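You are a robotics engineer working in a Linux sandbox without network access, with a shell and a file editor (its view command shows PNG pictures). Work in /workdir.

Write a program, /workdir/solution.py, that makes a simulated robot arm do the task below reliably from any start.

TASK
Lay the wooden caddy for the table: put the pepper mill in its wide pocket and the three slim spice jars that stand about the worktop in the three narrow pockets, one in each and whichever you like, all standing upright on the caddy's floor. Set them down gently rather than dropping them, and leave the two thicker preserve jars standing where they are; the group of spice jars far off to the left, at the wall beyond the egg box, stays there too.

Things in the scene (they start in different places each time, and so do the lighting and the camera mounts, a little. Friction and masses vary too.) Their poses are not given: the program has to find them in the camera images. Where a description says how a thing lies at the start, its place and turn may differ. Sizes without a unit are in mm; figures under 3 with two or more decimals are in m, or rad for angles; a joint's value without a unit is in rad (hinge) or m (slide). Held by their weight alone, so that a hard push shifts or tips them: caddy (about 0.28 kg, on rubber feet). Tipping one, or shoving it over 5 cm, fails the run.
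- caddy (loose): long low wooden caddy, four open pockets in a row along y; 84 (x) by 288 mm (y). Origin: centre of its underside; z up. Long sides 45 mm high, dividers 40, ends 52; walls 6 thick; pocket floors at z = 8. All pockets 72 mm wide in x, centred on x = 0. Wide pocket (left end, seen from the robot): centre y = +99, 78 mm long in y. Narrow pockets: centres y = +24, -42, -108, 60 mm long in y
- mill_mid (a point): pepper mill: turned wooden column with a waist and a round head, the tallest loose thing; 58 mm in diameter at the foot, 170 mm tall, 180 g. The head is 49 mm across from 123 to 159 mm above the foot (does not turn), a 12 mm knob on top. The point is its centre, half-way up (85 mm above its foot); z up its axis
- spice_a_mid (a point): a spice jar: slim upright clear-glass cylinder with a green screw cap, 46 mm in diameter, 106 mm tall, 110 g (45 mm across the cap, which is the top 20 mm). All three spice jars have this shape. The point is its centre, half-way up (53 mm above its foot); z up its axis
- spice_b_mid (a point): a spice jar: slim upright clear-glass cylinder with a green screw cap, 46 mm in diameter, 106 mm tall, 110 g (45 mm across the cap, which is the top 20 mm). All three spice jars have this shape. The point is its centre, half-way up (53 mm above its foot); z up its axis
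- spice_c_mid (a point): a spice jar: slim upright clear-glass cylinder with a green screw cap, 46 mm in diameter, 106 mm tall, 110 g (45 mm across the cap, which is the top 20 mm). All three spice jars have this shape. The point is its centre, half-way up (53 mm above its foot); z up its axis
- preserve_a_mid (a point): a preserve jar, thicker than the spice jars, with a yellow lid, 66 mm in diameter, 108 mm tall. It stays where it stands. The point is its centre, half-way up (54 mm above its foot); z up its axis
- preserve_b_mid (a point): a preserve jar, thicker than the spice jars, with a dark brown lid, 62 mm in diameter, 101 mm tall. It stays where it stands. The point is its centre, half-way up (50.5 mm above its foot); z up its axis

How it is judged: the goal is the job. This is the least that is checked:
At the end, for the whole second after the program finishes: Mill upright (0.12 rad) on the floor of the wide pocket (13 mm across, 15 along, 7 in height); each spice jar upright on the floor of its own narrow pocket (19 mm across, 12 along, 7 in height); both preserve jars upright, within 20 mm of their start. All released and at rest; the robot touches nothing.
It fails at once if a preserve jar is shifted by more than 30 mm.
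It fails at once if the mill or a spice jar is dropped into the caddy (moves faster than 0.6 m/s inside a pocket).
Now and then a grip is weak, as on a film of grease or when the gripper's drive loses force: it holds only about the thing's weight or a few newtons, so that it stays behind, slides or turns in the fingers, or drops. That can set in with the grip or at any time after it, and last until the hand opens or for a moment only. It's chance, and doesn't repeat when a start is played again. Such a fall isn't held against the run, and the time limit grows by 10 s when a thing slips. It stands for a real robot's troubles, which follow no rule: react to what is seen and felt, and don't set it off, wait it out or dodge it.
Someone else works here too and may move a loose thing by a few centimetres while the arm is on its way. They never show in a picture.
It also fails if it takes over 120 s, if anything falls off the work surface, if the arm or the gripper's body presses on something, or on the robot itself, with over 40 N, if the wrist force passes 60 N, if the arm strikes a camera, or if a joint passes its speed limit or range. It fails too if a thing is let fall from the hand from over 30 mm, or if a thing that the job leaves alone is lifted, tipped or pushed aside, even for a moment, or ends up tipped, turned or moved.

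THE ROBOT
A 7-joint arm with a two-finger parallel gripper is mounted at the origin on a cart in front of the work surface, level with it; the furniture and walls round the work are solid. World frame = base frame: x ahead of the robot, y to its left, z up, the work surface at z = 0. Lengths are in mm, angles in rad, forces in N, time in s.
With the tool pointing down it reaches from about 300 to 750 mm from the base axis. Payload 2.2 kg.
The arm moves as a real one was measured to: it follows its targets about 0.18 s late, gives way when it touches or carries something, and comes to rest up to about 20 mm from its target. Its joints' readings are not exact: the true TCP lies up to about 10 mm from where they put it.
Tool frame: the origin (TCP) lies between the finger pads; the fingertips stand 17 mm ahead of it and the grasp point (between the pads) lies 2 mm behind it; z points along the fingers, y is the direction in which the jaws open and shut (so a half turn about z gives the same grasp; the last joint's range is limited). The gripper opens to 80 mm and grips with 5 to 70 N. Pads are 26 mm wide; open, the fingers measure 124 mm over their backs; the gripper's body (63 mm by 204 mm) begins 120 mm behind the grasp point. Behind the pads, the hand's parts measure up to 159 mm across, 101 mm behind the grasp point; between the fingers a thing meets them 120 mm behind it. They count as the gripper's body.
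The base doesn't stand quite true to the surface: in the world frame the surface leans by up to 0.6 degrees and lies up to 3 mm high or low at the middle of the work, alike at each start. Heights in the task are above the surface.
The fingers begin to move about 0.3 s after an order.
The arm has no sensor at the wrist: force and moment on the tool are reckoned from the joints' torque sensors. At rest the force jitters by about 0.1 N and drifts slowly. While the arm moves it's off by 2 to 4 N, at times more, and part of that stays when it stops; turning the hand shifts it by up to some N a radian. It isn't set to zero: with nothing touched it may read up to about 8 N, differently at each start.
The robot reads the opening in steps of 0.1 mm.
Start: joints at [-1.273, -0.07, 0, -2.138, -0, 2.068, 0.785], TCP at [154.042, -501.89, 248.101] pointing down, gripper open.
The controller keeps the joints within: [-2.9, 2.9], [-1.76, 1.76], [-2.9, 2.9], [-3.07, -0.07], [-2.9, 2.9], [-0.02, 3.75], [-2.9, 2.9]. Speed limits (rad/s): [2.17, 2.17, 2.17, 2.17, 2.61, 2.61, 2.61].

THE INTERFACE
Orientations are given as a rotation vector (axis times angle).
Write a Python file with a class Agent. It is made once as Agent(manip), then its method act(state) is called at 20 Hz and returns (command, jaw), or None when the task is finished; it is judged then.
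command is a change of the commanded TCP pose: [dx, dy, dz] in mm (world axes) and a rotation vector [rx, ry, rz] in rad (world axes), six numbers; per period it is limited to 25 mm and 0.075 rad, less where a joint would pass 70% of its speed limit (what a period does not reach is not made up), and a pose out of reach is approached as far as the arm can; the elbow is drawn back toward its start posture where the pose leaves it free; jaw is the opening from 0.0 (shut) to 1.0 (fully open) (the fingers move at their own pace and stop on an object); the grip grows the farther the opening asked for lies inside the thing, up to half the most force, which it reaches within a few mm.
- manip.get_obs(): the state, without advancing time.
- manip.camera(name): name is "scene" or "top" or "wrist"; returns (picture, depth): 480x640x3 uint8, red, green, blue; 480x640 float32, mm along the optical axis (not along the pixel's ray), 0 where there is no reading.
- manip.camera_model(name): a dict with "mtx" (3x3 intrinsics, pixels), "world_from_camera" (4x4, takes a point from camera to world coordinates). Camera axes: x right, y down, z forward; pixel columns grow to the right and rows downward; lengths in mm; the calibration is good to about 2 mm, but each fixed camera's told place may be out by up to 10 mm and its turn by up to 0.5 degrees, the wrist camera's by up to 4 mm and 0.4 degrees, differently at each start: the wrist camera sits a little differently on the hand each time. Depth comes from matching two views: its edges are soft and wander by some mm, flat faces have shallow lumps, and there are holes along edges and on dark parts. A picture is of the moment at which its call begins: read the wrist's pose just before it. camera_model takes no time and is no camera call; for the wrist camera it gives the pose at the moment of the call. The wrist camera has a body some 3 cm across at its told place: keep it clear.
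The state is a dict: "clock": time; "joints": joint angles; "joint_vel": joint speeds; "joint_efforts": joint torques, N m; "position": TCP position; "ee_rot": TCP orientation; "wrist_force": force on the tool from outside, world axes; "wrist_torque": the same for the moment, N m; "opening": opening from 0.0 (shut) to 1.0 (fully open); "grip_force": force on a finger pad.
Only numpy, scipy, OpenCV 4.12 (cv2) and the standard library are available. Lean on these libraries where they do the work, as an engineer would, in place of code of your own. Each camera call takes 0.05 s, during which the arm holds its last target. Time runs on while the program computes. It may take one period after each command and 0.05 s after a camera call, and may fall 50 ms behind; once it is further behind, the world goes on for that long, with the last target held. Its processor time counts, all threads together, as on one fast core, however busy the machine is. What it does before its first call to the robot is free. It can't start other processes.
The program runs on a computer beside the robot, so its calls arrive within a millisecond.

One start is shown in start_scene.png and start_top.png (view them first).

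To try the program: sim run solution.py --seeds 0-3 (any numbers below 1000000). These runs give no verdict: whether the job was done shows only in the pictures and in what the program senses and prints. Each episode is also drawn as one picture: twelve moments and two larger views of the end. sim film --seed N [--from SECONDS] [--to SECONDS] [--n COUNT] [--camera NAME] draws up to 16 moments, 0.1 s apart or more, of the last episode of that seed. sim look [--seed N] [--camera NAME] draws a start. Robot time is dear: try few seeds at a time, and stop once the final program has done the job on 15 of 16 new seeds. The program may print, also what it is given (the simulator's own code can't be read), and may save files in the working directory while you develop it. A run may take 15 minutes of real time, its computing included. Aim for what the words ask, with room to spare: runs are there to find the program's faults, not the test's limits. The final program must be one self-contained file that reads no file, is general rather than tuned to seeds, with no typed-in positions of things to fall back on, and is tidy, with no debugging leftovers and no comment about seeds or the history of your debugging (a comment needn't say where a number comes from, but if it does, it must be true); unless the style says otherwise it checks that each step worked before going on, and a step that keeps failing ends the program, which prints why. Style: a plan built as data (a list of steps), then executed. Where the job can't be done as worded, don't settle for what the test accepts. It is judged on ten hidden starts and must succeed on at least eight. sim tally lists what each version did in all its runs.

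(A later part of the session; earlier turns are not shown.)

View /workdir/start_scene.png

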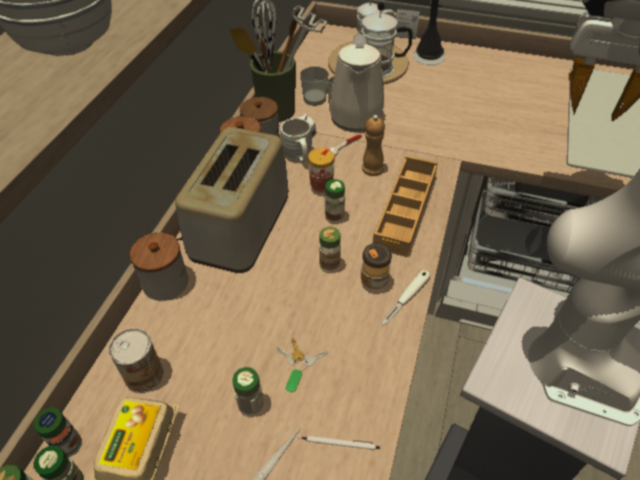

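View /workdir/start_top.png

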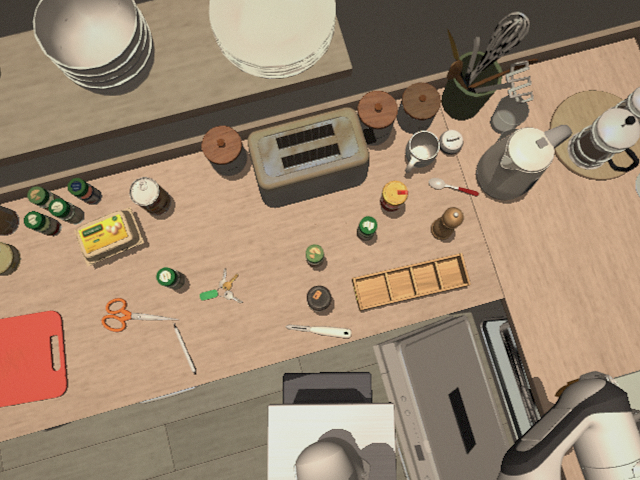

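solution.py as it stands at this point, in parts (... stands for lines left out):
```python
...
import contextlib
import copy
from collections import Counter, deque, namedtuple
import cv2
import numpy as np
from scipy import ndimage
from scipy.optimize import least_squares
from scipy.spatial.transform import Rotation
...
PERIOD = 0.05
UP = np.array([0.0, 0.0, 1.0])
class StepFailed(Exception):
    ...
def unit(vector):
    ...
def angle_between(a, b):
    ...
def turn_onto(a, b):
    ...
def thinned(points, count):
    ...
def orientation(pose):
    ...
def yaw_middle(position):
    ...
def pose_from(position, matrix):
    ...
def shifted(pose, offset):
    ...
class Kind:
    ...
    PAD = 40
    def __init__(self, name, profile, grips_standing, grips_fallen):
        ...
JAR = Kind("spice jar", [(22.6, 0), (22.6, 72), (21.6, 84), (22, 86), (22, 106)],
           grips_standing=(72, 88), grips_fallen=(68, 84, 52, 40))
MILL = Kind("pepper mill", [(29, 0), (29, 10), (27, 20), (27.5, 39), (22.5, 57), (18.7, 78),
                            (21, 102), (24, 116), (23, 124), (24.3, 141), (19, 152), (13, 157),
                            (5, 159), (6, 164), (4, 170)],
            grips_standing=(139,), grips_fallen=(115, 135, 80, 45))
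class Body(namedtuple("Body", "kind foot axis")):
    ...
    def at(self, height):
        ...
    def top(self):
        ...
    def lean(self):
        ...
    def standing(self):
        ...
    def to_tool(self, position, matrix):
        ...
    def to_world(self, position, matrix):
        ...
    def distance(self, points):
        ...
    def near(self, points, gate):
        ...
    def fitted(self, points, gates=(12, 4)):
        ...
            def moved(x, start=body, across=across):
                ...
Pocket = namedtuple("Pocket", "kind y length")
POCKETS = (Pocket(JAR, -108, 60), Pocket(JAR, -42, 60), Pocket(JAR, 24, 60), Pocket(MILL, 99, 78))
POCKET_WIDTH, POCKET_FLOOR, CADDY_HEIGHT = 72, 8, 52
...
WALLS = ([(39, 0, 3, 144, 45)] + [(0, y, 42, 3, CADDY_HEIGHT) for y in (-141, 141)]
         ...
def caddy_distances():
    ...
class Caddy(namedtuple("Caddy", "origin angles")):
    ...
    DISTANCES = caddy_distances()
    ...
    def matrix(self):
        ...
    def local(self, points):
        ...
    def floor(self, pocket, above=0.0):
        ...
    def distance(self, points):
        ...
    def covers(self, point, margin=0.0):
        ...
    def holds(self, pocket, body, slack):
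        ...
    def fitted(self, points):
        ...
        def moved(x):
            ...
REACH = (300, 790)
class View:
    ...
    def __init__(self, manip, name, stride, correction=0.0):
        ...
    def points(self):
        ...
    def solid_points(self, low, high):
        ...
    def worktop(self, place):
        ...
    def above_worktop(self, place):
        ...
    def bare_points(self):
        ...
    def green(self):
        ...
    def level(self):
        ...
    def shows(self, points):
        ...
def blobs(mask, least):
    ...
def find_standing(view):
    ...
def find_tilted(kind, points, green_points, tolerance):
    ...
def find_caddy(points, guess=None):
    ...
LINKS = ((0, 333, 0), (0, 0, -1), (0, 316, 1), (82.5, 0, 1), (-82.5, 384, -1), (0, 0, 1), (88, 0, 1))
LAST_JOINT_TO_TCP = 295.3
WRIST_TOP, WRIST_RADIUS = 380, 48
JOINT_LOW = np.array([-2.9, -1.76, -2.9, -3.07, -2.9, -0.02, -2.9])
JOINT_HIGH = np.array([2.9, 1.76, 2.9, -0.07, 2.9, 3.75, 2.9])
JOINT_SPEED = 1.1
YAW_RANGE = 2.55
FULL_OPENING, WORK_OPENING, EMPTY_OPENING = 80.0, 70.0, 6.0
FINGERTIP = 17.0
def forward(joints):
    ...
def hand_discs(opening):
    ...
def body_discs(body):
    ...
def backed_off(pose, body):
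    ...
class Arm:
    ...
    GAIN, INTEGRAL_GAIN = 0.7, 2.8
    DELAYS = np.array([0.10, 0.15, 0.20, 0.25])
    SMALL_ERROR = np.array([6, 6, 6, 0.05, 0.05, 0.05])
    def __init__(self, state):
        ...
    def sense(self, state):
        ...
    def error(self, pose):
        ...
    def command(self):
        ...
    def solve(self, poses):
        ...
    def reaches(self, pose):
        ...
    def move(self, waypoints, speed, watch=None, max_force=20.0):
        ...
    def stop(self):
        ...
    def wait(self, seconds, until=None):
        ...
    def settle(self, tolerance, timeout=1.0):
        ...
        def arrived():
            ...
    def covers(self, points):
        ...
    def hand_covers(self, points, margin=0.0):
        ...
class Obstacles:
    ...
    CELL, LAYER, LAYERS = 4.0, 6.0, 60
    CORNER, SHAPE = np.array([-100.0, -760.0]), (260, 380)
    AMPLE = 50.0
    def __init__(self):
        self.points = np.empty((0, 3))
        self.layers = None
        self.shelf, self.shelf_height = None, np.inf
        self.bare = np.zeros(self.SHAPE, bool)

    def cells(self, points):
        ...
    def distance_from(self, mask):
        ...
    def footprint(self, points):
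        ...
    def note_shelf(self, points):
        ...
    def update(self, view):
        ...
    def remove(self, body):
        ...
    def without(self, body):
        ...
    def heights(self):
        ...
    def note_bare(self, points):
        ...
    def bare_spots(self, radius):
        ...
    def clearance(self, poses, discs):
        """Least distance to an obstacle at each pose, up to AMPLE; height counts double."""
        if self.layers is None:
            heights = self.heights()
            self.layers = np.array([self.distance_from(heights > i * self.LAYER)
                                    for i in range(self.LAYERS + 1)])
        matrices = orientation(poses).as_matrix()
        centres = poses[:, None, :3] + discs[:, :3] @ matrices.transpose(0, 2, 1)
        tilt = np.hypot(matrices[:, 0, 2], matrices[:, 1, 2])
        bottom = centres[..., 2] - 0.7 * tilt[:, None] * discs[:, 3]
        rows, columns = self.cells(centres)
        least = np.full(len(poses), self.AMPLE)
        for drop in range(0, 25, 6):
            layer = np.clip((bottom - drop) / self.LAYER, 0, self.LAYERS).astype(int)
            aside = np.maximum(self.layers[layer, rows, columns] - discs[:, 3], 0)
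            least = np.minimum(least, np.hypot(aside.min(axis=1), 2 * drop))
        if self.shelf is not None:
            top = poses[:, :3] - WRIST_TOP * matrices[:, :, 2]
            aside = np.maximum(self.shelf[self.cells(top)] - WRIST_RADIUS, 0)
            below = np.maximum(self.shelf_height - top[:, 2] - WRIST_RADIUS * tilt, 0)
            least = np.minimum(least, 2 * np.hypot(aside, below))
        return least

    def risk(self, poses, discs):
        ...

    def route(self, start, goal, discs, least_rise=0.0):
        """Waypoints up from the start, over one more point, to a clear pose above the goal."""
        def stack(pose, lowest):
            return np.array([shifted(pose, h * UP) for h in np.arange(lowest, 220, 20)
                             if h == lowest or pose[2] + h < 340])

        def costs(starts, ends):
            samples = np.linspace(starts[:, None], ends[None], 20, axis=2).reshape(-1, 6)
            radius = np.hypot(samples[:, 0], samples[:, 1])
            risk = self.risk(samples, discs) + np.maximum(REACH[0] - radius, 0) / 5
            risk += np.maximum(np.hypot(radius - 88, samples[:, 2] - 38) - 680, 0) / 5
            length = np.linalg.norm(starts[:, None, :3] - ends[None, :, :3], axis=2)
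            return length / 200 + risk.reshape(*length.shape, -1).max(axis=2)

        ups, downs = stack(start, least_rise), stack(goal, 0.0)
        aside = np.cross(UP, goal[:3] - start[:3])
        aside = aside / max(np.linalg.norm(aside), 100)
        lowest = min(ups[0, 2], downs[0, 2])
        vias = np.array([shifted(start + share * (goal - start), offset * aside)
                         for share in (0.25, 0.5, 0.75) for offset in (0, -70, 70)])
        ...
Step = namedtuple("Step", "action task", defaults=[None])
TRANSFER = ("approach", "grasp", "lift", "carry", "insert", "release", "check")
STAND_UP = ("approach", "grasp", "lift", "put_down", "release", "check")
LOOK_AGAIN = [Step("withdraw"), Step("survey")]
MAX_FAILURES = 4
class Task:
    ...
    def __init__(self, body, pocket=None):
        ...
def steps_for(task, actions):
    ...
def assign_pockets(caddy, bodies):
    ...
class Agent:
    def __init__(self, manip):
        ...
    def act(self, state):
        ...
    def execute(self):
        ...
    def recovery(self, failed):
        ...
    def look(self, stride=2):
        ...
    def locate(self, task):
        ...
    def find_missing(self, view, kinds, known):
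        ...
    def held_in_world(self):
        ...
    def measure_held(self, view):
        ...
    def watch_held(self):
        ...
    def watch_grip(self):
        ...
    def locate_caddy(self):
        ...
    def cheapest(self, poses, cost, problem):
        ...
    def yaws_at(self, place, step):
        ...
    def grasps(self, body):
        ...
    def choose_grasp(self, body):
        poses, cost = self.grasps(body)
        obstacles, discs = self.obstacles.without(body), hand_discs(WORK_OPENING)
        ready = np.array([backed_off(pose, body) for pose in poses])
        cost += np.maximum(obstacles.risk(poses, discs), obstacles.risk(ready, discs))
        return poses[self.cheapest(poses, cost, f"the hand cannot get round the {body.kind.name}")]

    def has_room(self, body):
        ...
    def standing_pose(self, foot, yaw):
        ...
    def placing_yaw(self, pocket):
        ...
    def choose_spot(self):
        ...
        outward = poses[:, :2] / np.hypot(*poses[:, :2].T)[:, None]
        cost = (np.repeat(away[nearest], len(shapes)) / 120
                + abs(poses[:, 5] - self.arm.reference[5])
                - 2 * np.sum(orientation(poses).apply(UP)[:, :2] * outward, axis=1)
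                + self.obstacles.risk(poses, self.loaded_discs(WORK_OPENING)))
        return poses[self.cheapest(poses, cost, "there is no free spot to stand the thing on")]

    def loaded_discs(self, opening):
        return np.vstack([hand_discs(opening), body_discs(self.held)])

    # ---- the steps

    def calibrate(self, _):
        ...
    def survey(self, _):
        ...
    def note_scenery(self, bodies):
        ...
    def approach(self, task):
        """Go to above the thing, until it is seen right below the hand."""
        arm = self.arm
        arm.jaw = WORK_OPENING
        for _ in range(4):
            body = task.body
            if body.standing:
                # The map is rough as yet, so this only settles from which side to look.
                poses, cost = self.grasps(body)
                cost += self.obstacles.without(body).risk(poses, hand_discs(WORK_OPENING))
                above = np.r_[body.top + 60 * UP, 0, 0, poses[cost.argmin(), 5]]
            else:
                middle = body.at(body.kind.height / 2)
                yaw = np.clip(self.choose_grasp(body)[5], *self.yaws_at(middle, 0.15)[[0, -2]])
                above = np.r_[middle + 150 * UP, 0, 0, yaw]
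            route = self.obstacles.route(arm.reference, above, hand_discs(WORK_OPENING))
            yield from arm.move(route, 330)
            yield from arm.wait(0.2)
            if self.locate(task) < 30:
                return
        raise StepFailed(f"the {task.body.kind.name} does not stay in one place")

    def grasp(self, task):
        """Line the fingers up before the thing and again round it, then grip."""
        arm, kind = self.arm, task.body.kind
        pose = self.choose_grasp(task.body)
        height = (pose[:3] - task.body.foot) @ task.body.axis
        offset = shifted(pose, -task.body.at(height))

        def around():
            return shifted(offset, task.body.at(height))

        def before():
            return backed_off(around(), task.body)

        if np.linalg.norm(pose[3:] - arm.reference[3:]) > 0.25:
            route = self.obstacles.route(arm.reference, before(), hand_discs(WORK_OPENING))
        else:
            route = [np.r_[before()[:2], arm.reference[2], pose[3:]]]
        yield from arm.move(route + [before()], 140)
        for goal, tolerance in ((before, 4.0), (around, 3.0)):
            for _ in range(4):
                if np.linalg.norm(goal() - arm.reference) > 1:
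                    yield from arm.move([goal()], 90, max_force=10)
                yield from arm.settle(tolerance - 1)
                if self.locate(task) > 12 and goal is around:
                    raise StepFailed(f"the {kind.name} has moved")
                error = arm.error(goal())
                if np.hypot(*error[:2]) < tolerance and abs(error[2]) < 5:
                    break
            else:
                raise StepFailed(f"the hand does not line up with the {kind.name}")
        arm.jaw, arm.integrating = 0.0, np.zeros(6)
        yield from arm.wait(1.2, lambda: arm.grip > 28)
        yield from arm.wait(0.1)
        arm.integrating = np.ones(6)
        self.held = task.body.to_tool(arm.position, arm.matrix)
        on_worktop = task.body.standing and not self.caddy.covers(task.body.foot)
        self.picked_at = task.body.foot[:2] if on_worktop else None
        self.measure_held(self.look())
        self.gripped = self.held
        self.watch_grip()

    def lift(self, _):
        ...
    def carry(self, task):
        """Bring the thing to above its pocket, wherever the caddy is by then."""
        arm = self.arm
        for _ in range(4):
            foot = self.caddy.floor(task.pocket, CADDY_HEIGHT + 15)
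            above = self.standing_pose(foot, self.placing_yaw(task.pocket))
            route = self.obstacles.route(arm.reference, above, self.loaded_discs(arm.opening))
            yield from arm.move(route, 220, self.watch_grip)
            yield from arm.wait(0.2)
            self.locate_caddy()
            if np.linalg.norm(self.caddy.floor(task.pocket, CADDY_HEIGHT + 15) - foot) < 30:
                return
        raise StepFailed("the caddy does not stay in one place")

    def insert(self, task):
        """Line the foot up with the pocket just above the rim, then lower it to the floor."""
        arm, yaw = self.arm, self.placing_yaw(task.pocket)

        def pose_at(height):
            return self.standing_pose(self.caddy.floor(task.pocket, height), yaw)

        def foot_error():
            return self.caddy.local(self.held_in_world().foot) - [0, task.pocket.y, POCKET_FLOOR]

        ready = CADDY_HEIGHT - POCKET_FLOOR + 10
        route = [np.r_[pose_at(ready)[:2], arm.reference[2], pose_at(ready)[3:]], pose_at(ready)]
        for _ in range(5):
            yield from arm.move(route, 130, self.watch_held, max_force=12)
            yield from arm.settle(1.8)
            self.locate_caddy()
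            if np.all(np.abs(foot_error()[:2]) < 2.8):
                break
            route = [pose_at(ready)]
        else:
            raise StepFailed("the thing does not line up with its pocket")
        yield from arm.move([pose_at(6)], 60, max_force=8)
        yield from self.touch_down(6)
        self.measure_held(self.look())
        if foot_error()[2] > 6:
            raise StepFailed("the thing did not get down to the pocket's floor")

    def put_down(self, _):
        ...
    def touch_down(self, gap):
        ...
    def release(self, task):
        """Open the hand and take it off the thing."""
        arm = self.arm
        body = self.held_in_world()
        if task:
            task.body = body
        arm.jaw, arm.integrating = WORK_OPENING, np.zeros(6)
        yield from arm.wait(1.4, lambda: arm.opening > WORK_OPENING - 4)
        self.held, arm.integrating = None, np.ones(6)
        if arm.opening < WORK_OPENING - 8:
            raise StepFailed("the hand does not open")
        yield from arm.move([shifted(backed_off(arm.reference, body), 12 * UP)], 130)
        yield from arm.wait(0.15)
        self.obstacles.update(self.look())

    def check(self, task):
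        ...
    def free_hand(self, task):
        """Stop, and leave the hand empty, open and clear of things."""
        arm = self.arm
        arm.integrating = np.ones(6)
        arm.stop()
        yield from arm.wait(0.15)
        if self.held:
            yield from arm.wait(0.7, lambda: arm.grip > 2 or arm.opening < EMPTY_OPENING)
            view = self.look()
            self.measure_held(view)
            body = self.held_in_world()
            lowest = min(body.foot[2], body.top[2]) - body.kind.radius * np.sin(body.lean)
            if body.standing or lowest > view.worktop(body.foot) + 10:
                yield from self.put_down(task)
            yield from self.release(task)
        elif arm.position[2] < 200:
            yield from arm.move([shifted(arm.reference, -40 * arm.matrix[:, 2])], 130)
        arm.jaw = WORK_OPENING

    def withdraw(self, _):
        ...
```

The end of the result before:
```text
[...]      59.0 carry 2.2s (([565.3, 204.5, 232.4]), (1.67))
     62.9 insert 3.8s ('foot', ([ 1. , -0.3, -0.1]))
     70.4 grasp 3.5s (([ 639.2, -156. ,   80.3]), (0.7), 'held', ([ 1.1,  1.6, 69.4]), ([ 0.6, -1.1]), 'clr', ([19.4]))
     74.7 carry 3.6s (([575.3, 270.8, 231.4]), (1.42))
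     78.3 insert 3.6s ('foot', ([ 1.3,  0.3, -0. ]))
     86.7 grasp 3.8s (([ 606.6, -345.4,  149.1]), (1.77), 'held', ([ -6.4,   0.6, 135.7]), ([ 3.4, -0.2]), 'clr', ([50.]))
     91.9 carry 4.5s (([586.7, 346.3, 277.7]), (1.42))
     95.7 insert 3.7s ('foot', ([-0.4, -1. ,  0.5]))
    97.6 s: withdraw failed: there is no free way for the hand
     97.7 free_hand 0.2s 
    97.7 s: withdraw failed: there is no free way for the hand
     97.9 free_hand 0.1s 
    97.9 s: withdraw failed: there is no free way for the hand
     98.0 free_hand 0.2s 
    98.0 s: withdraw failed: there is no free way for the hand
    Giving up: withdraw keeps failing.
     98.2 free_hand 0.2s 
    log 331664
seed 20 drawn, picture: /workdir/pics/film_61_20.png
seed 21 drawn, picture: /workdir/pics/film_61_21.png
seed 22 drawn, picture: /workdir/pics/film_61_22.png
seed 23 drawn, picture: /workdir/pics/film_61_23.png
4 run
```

```bash
cd /workdir; sim film --seed 20 --from 23.6 --to 25.4 --n 12; sim film --seed 21 --from 62 --to 63.6 --n 12; ls -t pics | head -3
```

View /workdir/pics/film_61_20.png

View /workdir/pics/film_61_21.png

View /workdir/pics/film_61_23.png

```text
picture: /workdir/pics/part_0_20.png
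picture: /workdir/pics/part_1_21.png
part_1_21.png
part_0_20.png
film_61_23.png
```

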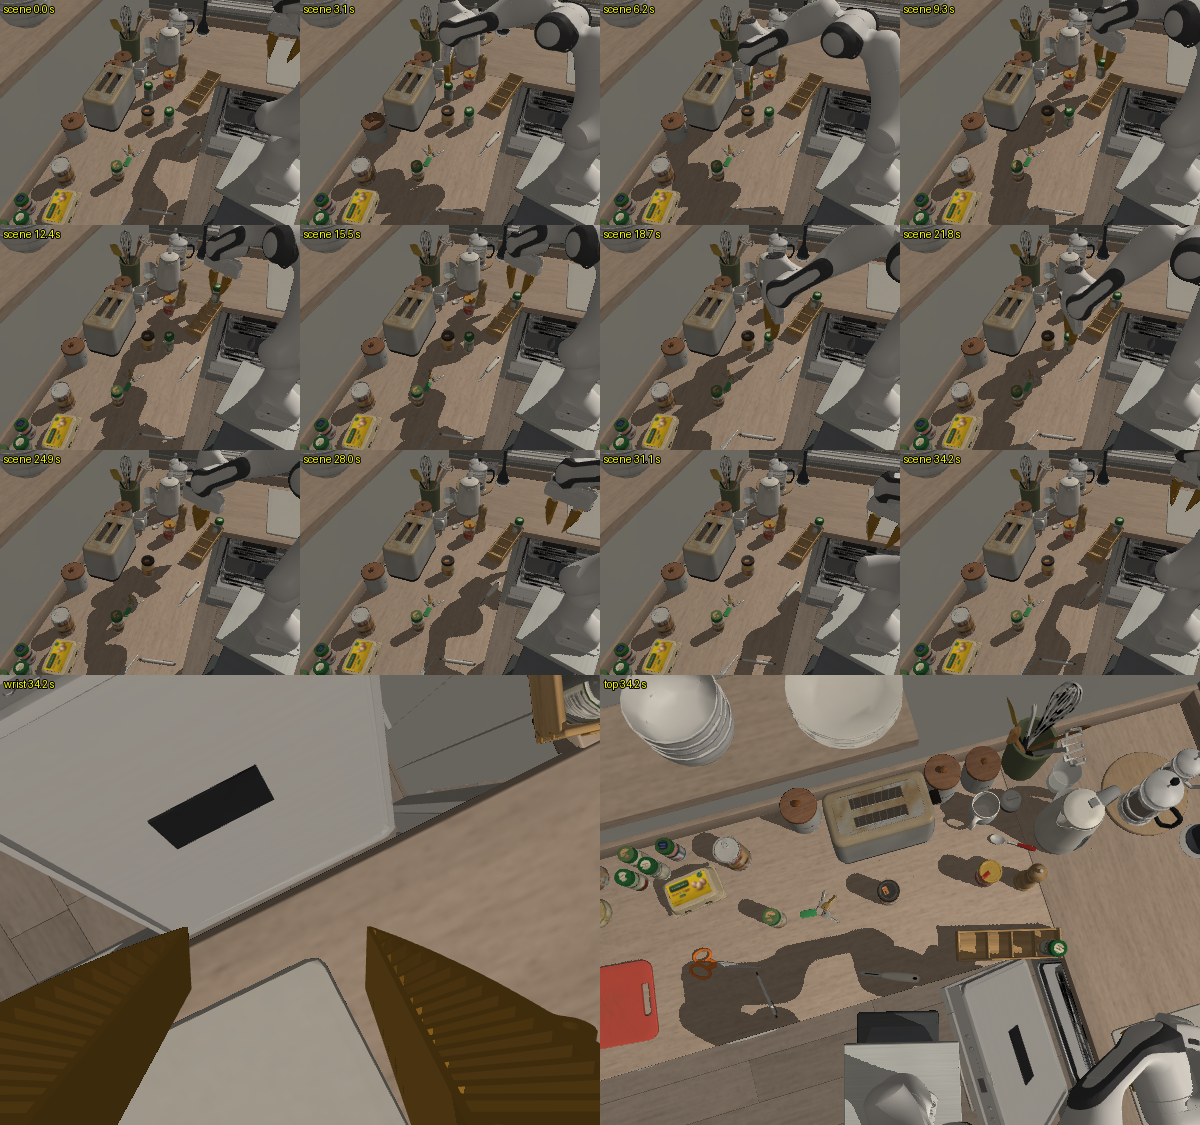

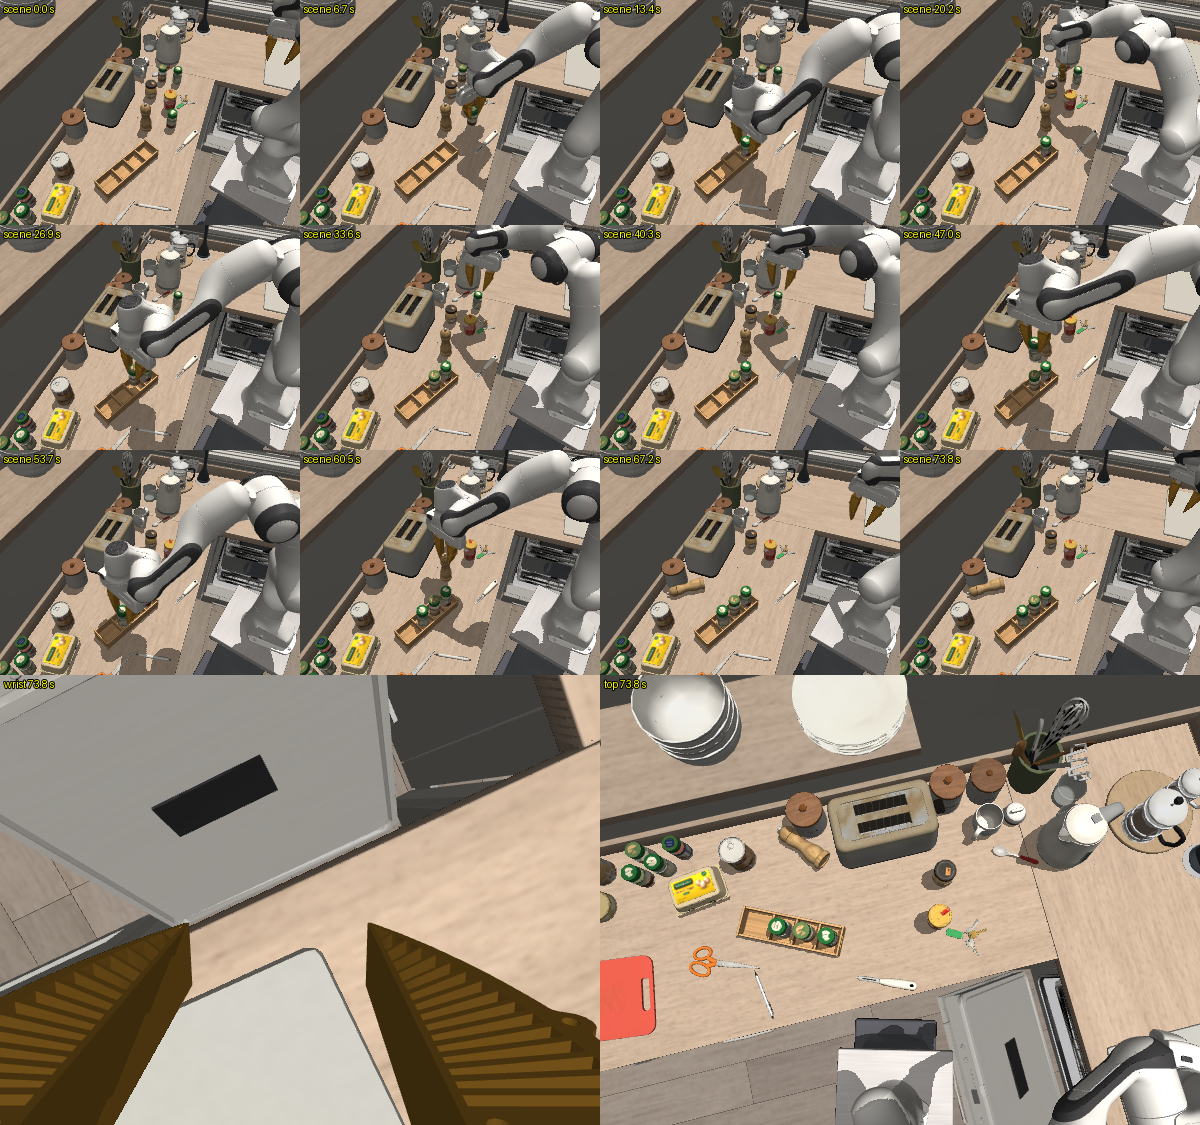

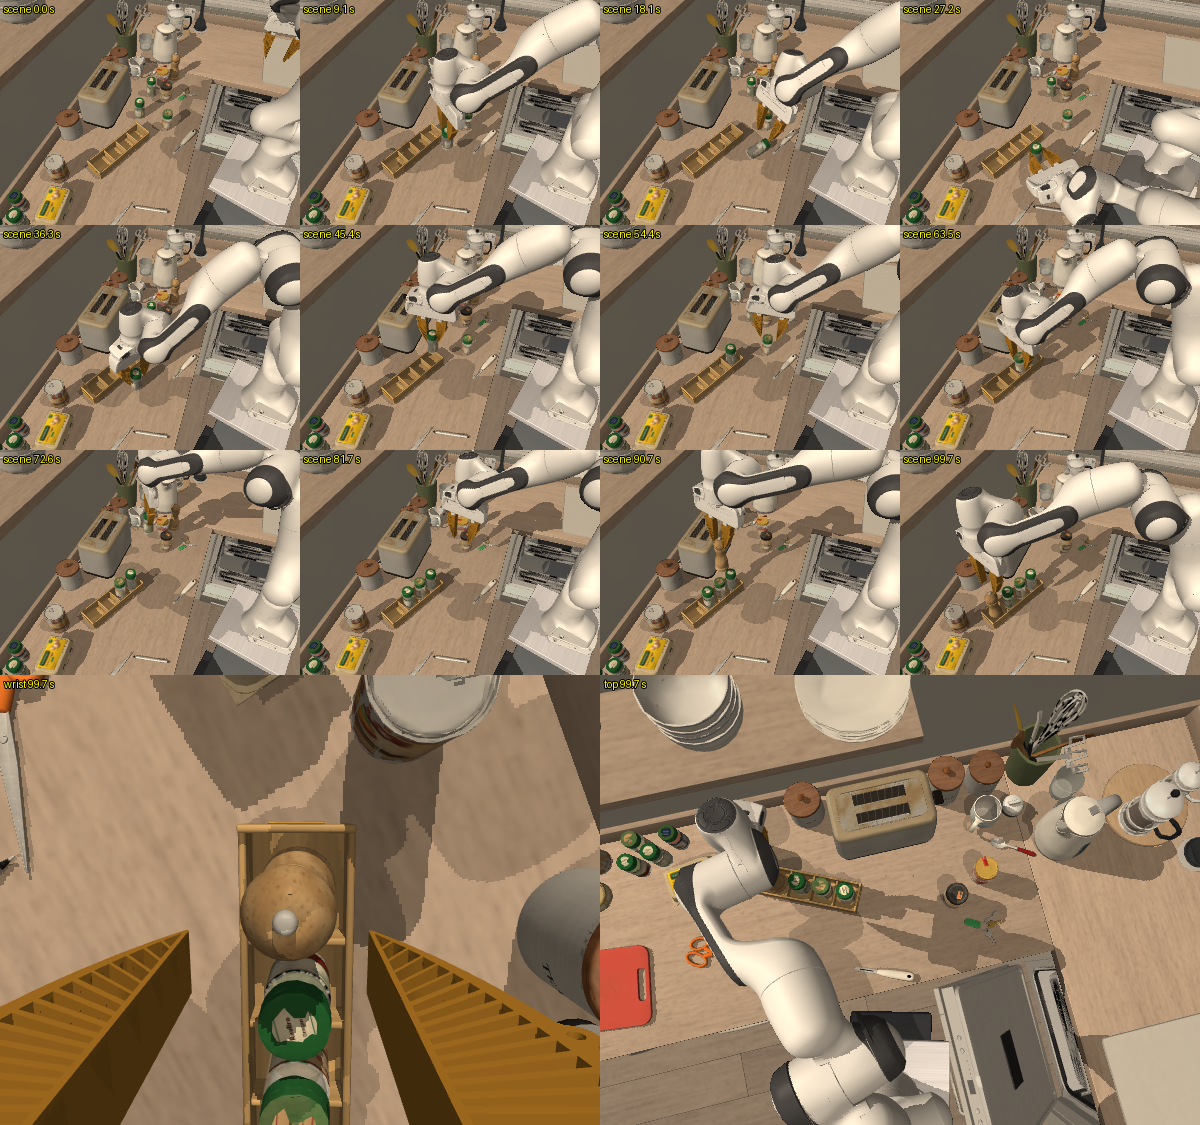

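```bash
cd /workdir; python3 - <<'E'
s=open('solution.py').read()
def rep(a,b):
    global s
    assert s.count(a)==1,(s.count(a),a)
    s=s.replace(a,b)
def between(a,b,new):
    global s
    i=s.index(a);j=s.index(b,i) if b else len(s)
    s=s[:i]+new+s[j:]
between("        if self.shelf is not None:\n            top","    def risk(",'''        return np.minimum(least, 2 * self.headroom(poses))

    def headroom(self, poses):
        """Distance from the top of the wrist to the shelf at each pose."""
        direction = orientation(poses).apply(UP)
        top = poses[:, :3] - WRIST_TOP * direction
        highest = top[:, 2] + WRIST_RADIUS * np.hypot(direction[:, 0], direction[:, 1])
        return np.hypot(np.maximum(self.shelf[self.cells(top)] - WRIST_RADIUS, 0),
                        np.maximum(self.shelf_height - highest, 0))

    def ducked(self, pose, pivot=None):
        """The pose leant towards the robot, about the pivot, as far as the shelf calls for."""
        pivot = pose[:3] if pivot is None else pivot
        turns = np.outer(np.arange(0, 0.23, 0.015), unit(np.cross(pose[:3], UP)))
        poses = np.hstack([pivot + Rotation.from_rotvec(turns).apply(pose[:3] - pivot),
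                           pose[3:] + turns])
        return poses[np.minimum(self.headroom(poses), 18).argmax()]

''')
rep("self.shelf, self.shelf_height = None, np.inf","self.shelf, self.shelf_height = np.zeros(self.SHAPE), np.inf")
rep('''        def costs(starts, ends):
            samples = np.linspace(starts[:, None], ends[None], 20, axis=2).reshape(-1, 6)
            radius = np.hypot(samples[:, 0], samples[:, 1])
            risk = self.risk(samples, discs) + np.maximum(REACH[0] - radius, 0) / 5
''','''        def costs(starts, ends):
            samples = np.linspace(starts[:, None], ends[None], 20, axis=2).reshape(-1, 6)
            radius = np.hypot(samples[:, 0], samples[:, 1])
            risk = self.risk(samples, discs)
            # The hand can always get out of the place where it is, however tight that seems.
            leaving = np.linalg.norm(samples[:, :3] - start[:3], axis=1) < 15
            risk[leaving] = np.minimum(risk[leaving], 50)
            risk += np.maximum(REACH[0] - radius, 0) / 5
''')
rep("ready = np.array([backed_off(pose, body) for pose in poses])","ready = np.array([obstacles.ducked(backed_off(pose, body)) for pose in poses])")
rep('''            route = self.obstacles.route(arm.reference, above, hand_discs(WORK_OPENING))
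''','''            above = self.obstacles.ducked(above)
            route = self.obstacles.route(arm.reference, above, hand_discs(WORK_OPENING))
''')
rep("return backed_off(around(), task.body)","return self.obstacles.ducked(backed_off(around(), task.body))")
rep("route = [np.r_[before()[:2], arm.reference[2], pose[3:]]]","route = [self.over(before())]")
rep("route = [np.r_[pose_at(ready)[:2], arm.reference[2], pose_at(ready)[3:]], pose_at(ready)]","route = [self.over(pose_at(ready), self.held), pose_at(ready)]")
rep('''    def loaded_discs(self''','''    def pocket_pose(self, pocket, height, yaw):
        """The pose that holds the thing's foot that high above the pocket's floor."""
        foot = self.caddy.floor(pocket, height)
        return self.obstacles.ducked(self.standing_pose(foot, yaw), foot)

    def over(self, pose):
        """The pose raised to the hand's present height."""
        raised = np.r_[pose[:2], self.arm.reference[2], pose[3:]]
        foot = orientation(raised).apply(self.held.foot) if self.held else 0.0
        return self.obstacles.ducked(raised, raised[:3] + foot)

    def loaded_discs(self''')
rep("self.over(pose_at(ready), self.held)","self.over(pose_at(ready))")
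rep('''            foot = self.caddy.floor(task.pocket, CADDY_HEIGHT + 15)
            above = self.standing_pose(foot, self.placing_yaw(task.pocket))
''','''            floor = self.caddy.floor(task.pocket)
            above = self.pocket_pose(task.pocket, CADDY_HEIGHT + 15, self.placing_yaw(task.pocket))
''')
rep("np.linalg.norm(self.caddy.floor(task.pocket, CADDY_HEIGHT + 15) - foot) < 30","np.linalg.norm(self.caddy.floor(task.pocket) - floor) < 30")
rep("return self.standing_pose(self.caddy.floor(task.pocket, height), yaw)","return self.pocket_pose(task.pocket, height, yaw)")
rep('''        yield from arm.move([shifted(backed_off(arm.reference, body), 12 * UP)], 130)
''','''        clear = shifted(backed_off(arm.reference, body), 12 * UP)
        yield from arm.move([self.obstacles.ducked(clear)], 130)
''')
rep('''            yield from arm.move([shifted(arm.reference, -40 * arm.matrix[:, 2])], 130)
''','''            clear = shifted(arm.reference, -40 * arm.matrix[:, 2])
            yield from arm.move([self.obstacles.ducked(clear)], 130)
''')
open('solution.py','w').write(s)
E
cat > t13.py <<'E'
exec(open('t7.py').read().split('for f in')[0])
d=pickle.load(open('data/cx_331664.pkl','rb'));a=Agent(M(d));a.arm=Arm(d['st']);a.plan.clear();list(a.calibrate(None));list(a.survey(None))
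o=a.obstacles
for xy in ((608,400),(640,330),(596,297)):
    b=Body(MILL,np.r_[xy,0.],UP);t=time.process_time();g=a.choose_grasp(b);t=time.process_time()-t
    ab=o.ducked(np.r_[b.top+60*UP,0,0,g[5]]);r=o.route(a.arm.reference,ab,hand_discs(70));print(t,g,o.ducked(backed_off(g,b)),r[-1],o.headroom(np.linspace(r[-1],o.ducked(backed_off(g,b)),5)),o.headroom(np.linspace(o.ducked(backed_off(g,b)),g,5)))
    a.held=b.to_tool(g[:3],orientation(g).as_matrix());print(np.array(o.route(shifted(g,18*UP),a.pocket_pose(POCKETS[3],67,1.5),a.loaded_discs(43))));a.held=None
a.held=b.to_tool(g[:3],orientation(g).as_matrix())
a.caddy=Caddy(np.array([585,270,5.]),np.array([0,0,-.21]))
p=[a.pocket_pose(POCKETS[3],h,1.4) for h in (67,54,6)];print(np.array(p),o.headroom(np.linspace(p[1],p[2],8)))
E
OMP_NUM_THREADS=1 python3 t13.py
```

```text
0.06814520800000001 [608.   400.   139.     0.     0.     0.02] [608.   400.   199.     0.09  -0.14   0.02] [608.   400.   230.     0.09  -0.14   0.02] [24.73 24.73 24.73 24.73 24.73] [24.73 15.27 28.85 44.85 61.51]
[[608.   400.   177.     0.     0.     0.02]
 [531.19 393.25 217.     0.     0.     0.76]
 [562.49 322.78 212.58   0.     0.     1.5 ]]
0.07610392199999994 [640.   330.   139.     0.     0.    -1.14] [640.   330.   199.     0.08  -0.16  -1.14] [640.   330.   230.     0.08  -0.16  -1.14] [20. 20. 20. 20. 20.] [20.   13.87 28.73 44.73 61.51]
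[[640.   330.   197.     0.     0.    -1.14]
 [606.3  272.13 187.     0.     0.     0.18]
 [562.49 322.78 212.58   0.     0.     1.5 ]]
0.07006234500000019 [596.   297.   139.     0.     0.    -1.15] [596.   297.   199.     0.03  -0.05  -1.15] [596.   297.   230.     0.03  -0.05  -1.15] [26.36 26.36 26.36 26.36 26.36] [26.36 22.93 33.15 46.67 61.51]
[[596.   297.   197.     0.     0.    -1.15]
 [561.2  286.43 217.     0.     0.     0.17]
 [562.49 322.78 212.58   0.     0.     1.5 ]]
[[594.95 360.35 218.44   0.05  -0.08   1.4 ]
 [594.95 360.35 205.44   0.05  -0.08   1.4 ]
 [605.64 366.83 158.     0.     0.     1.4 ]] [20.73 15.94  9.55 13.64 20.61 27.85 35.15 42.51]
```

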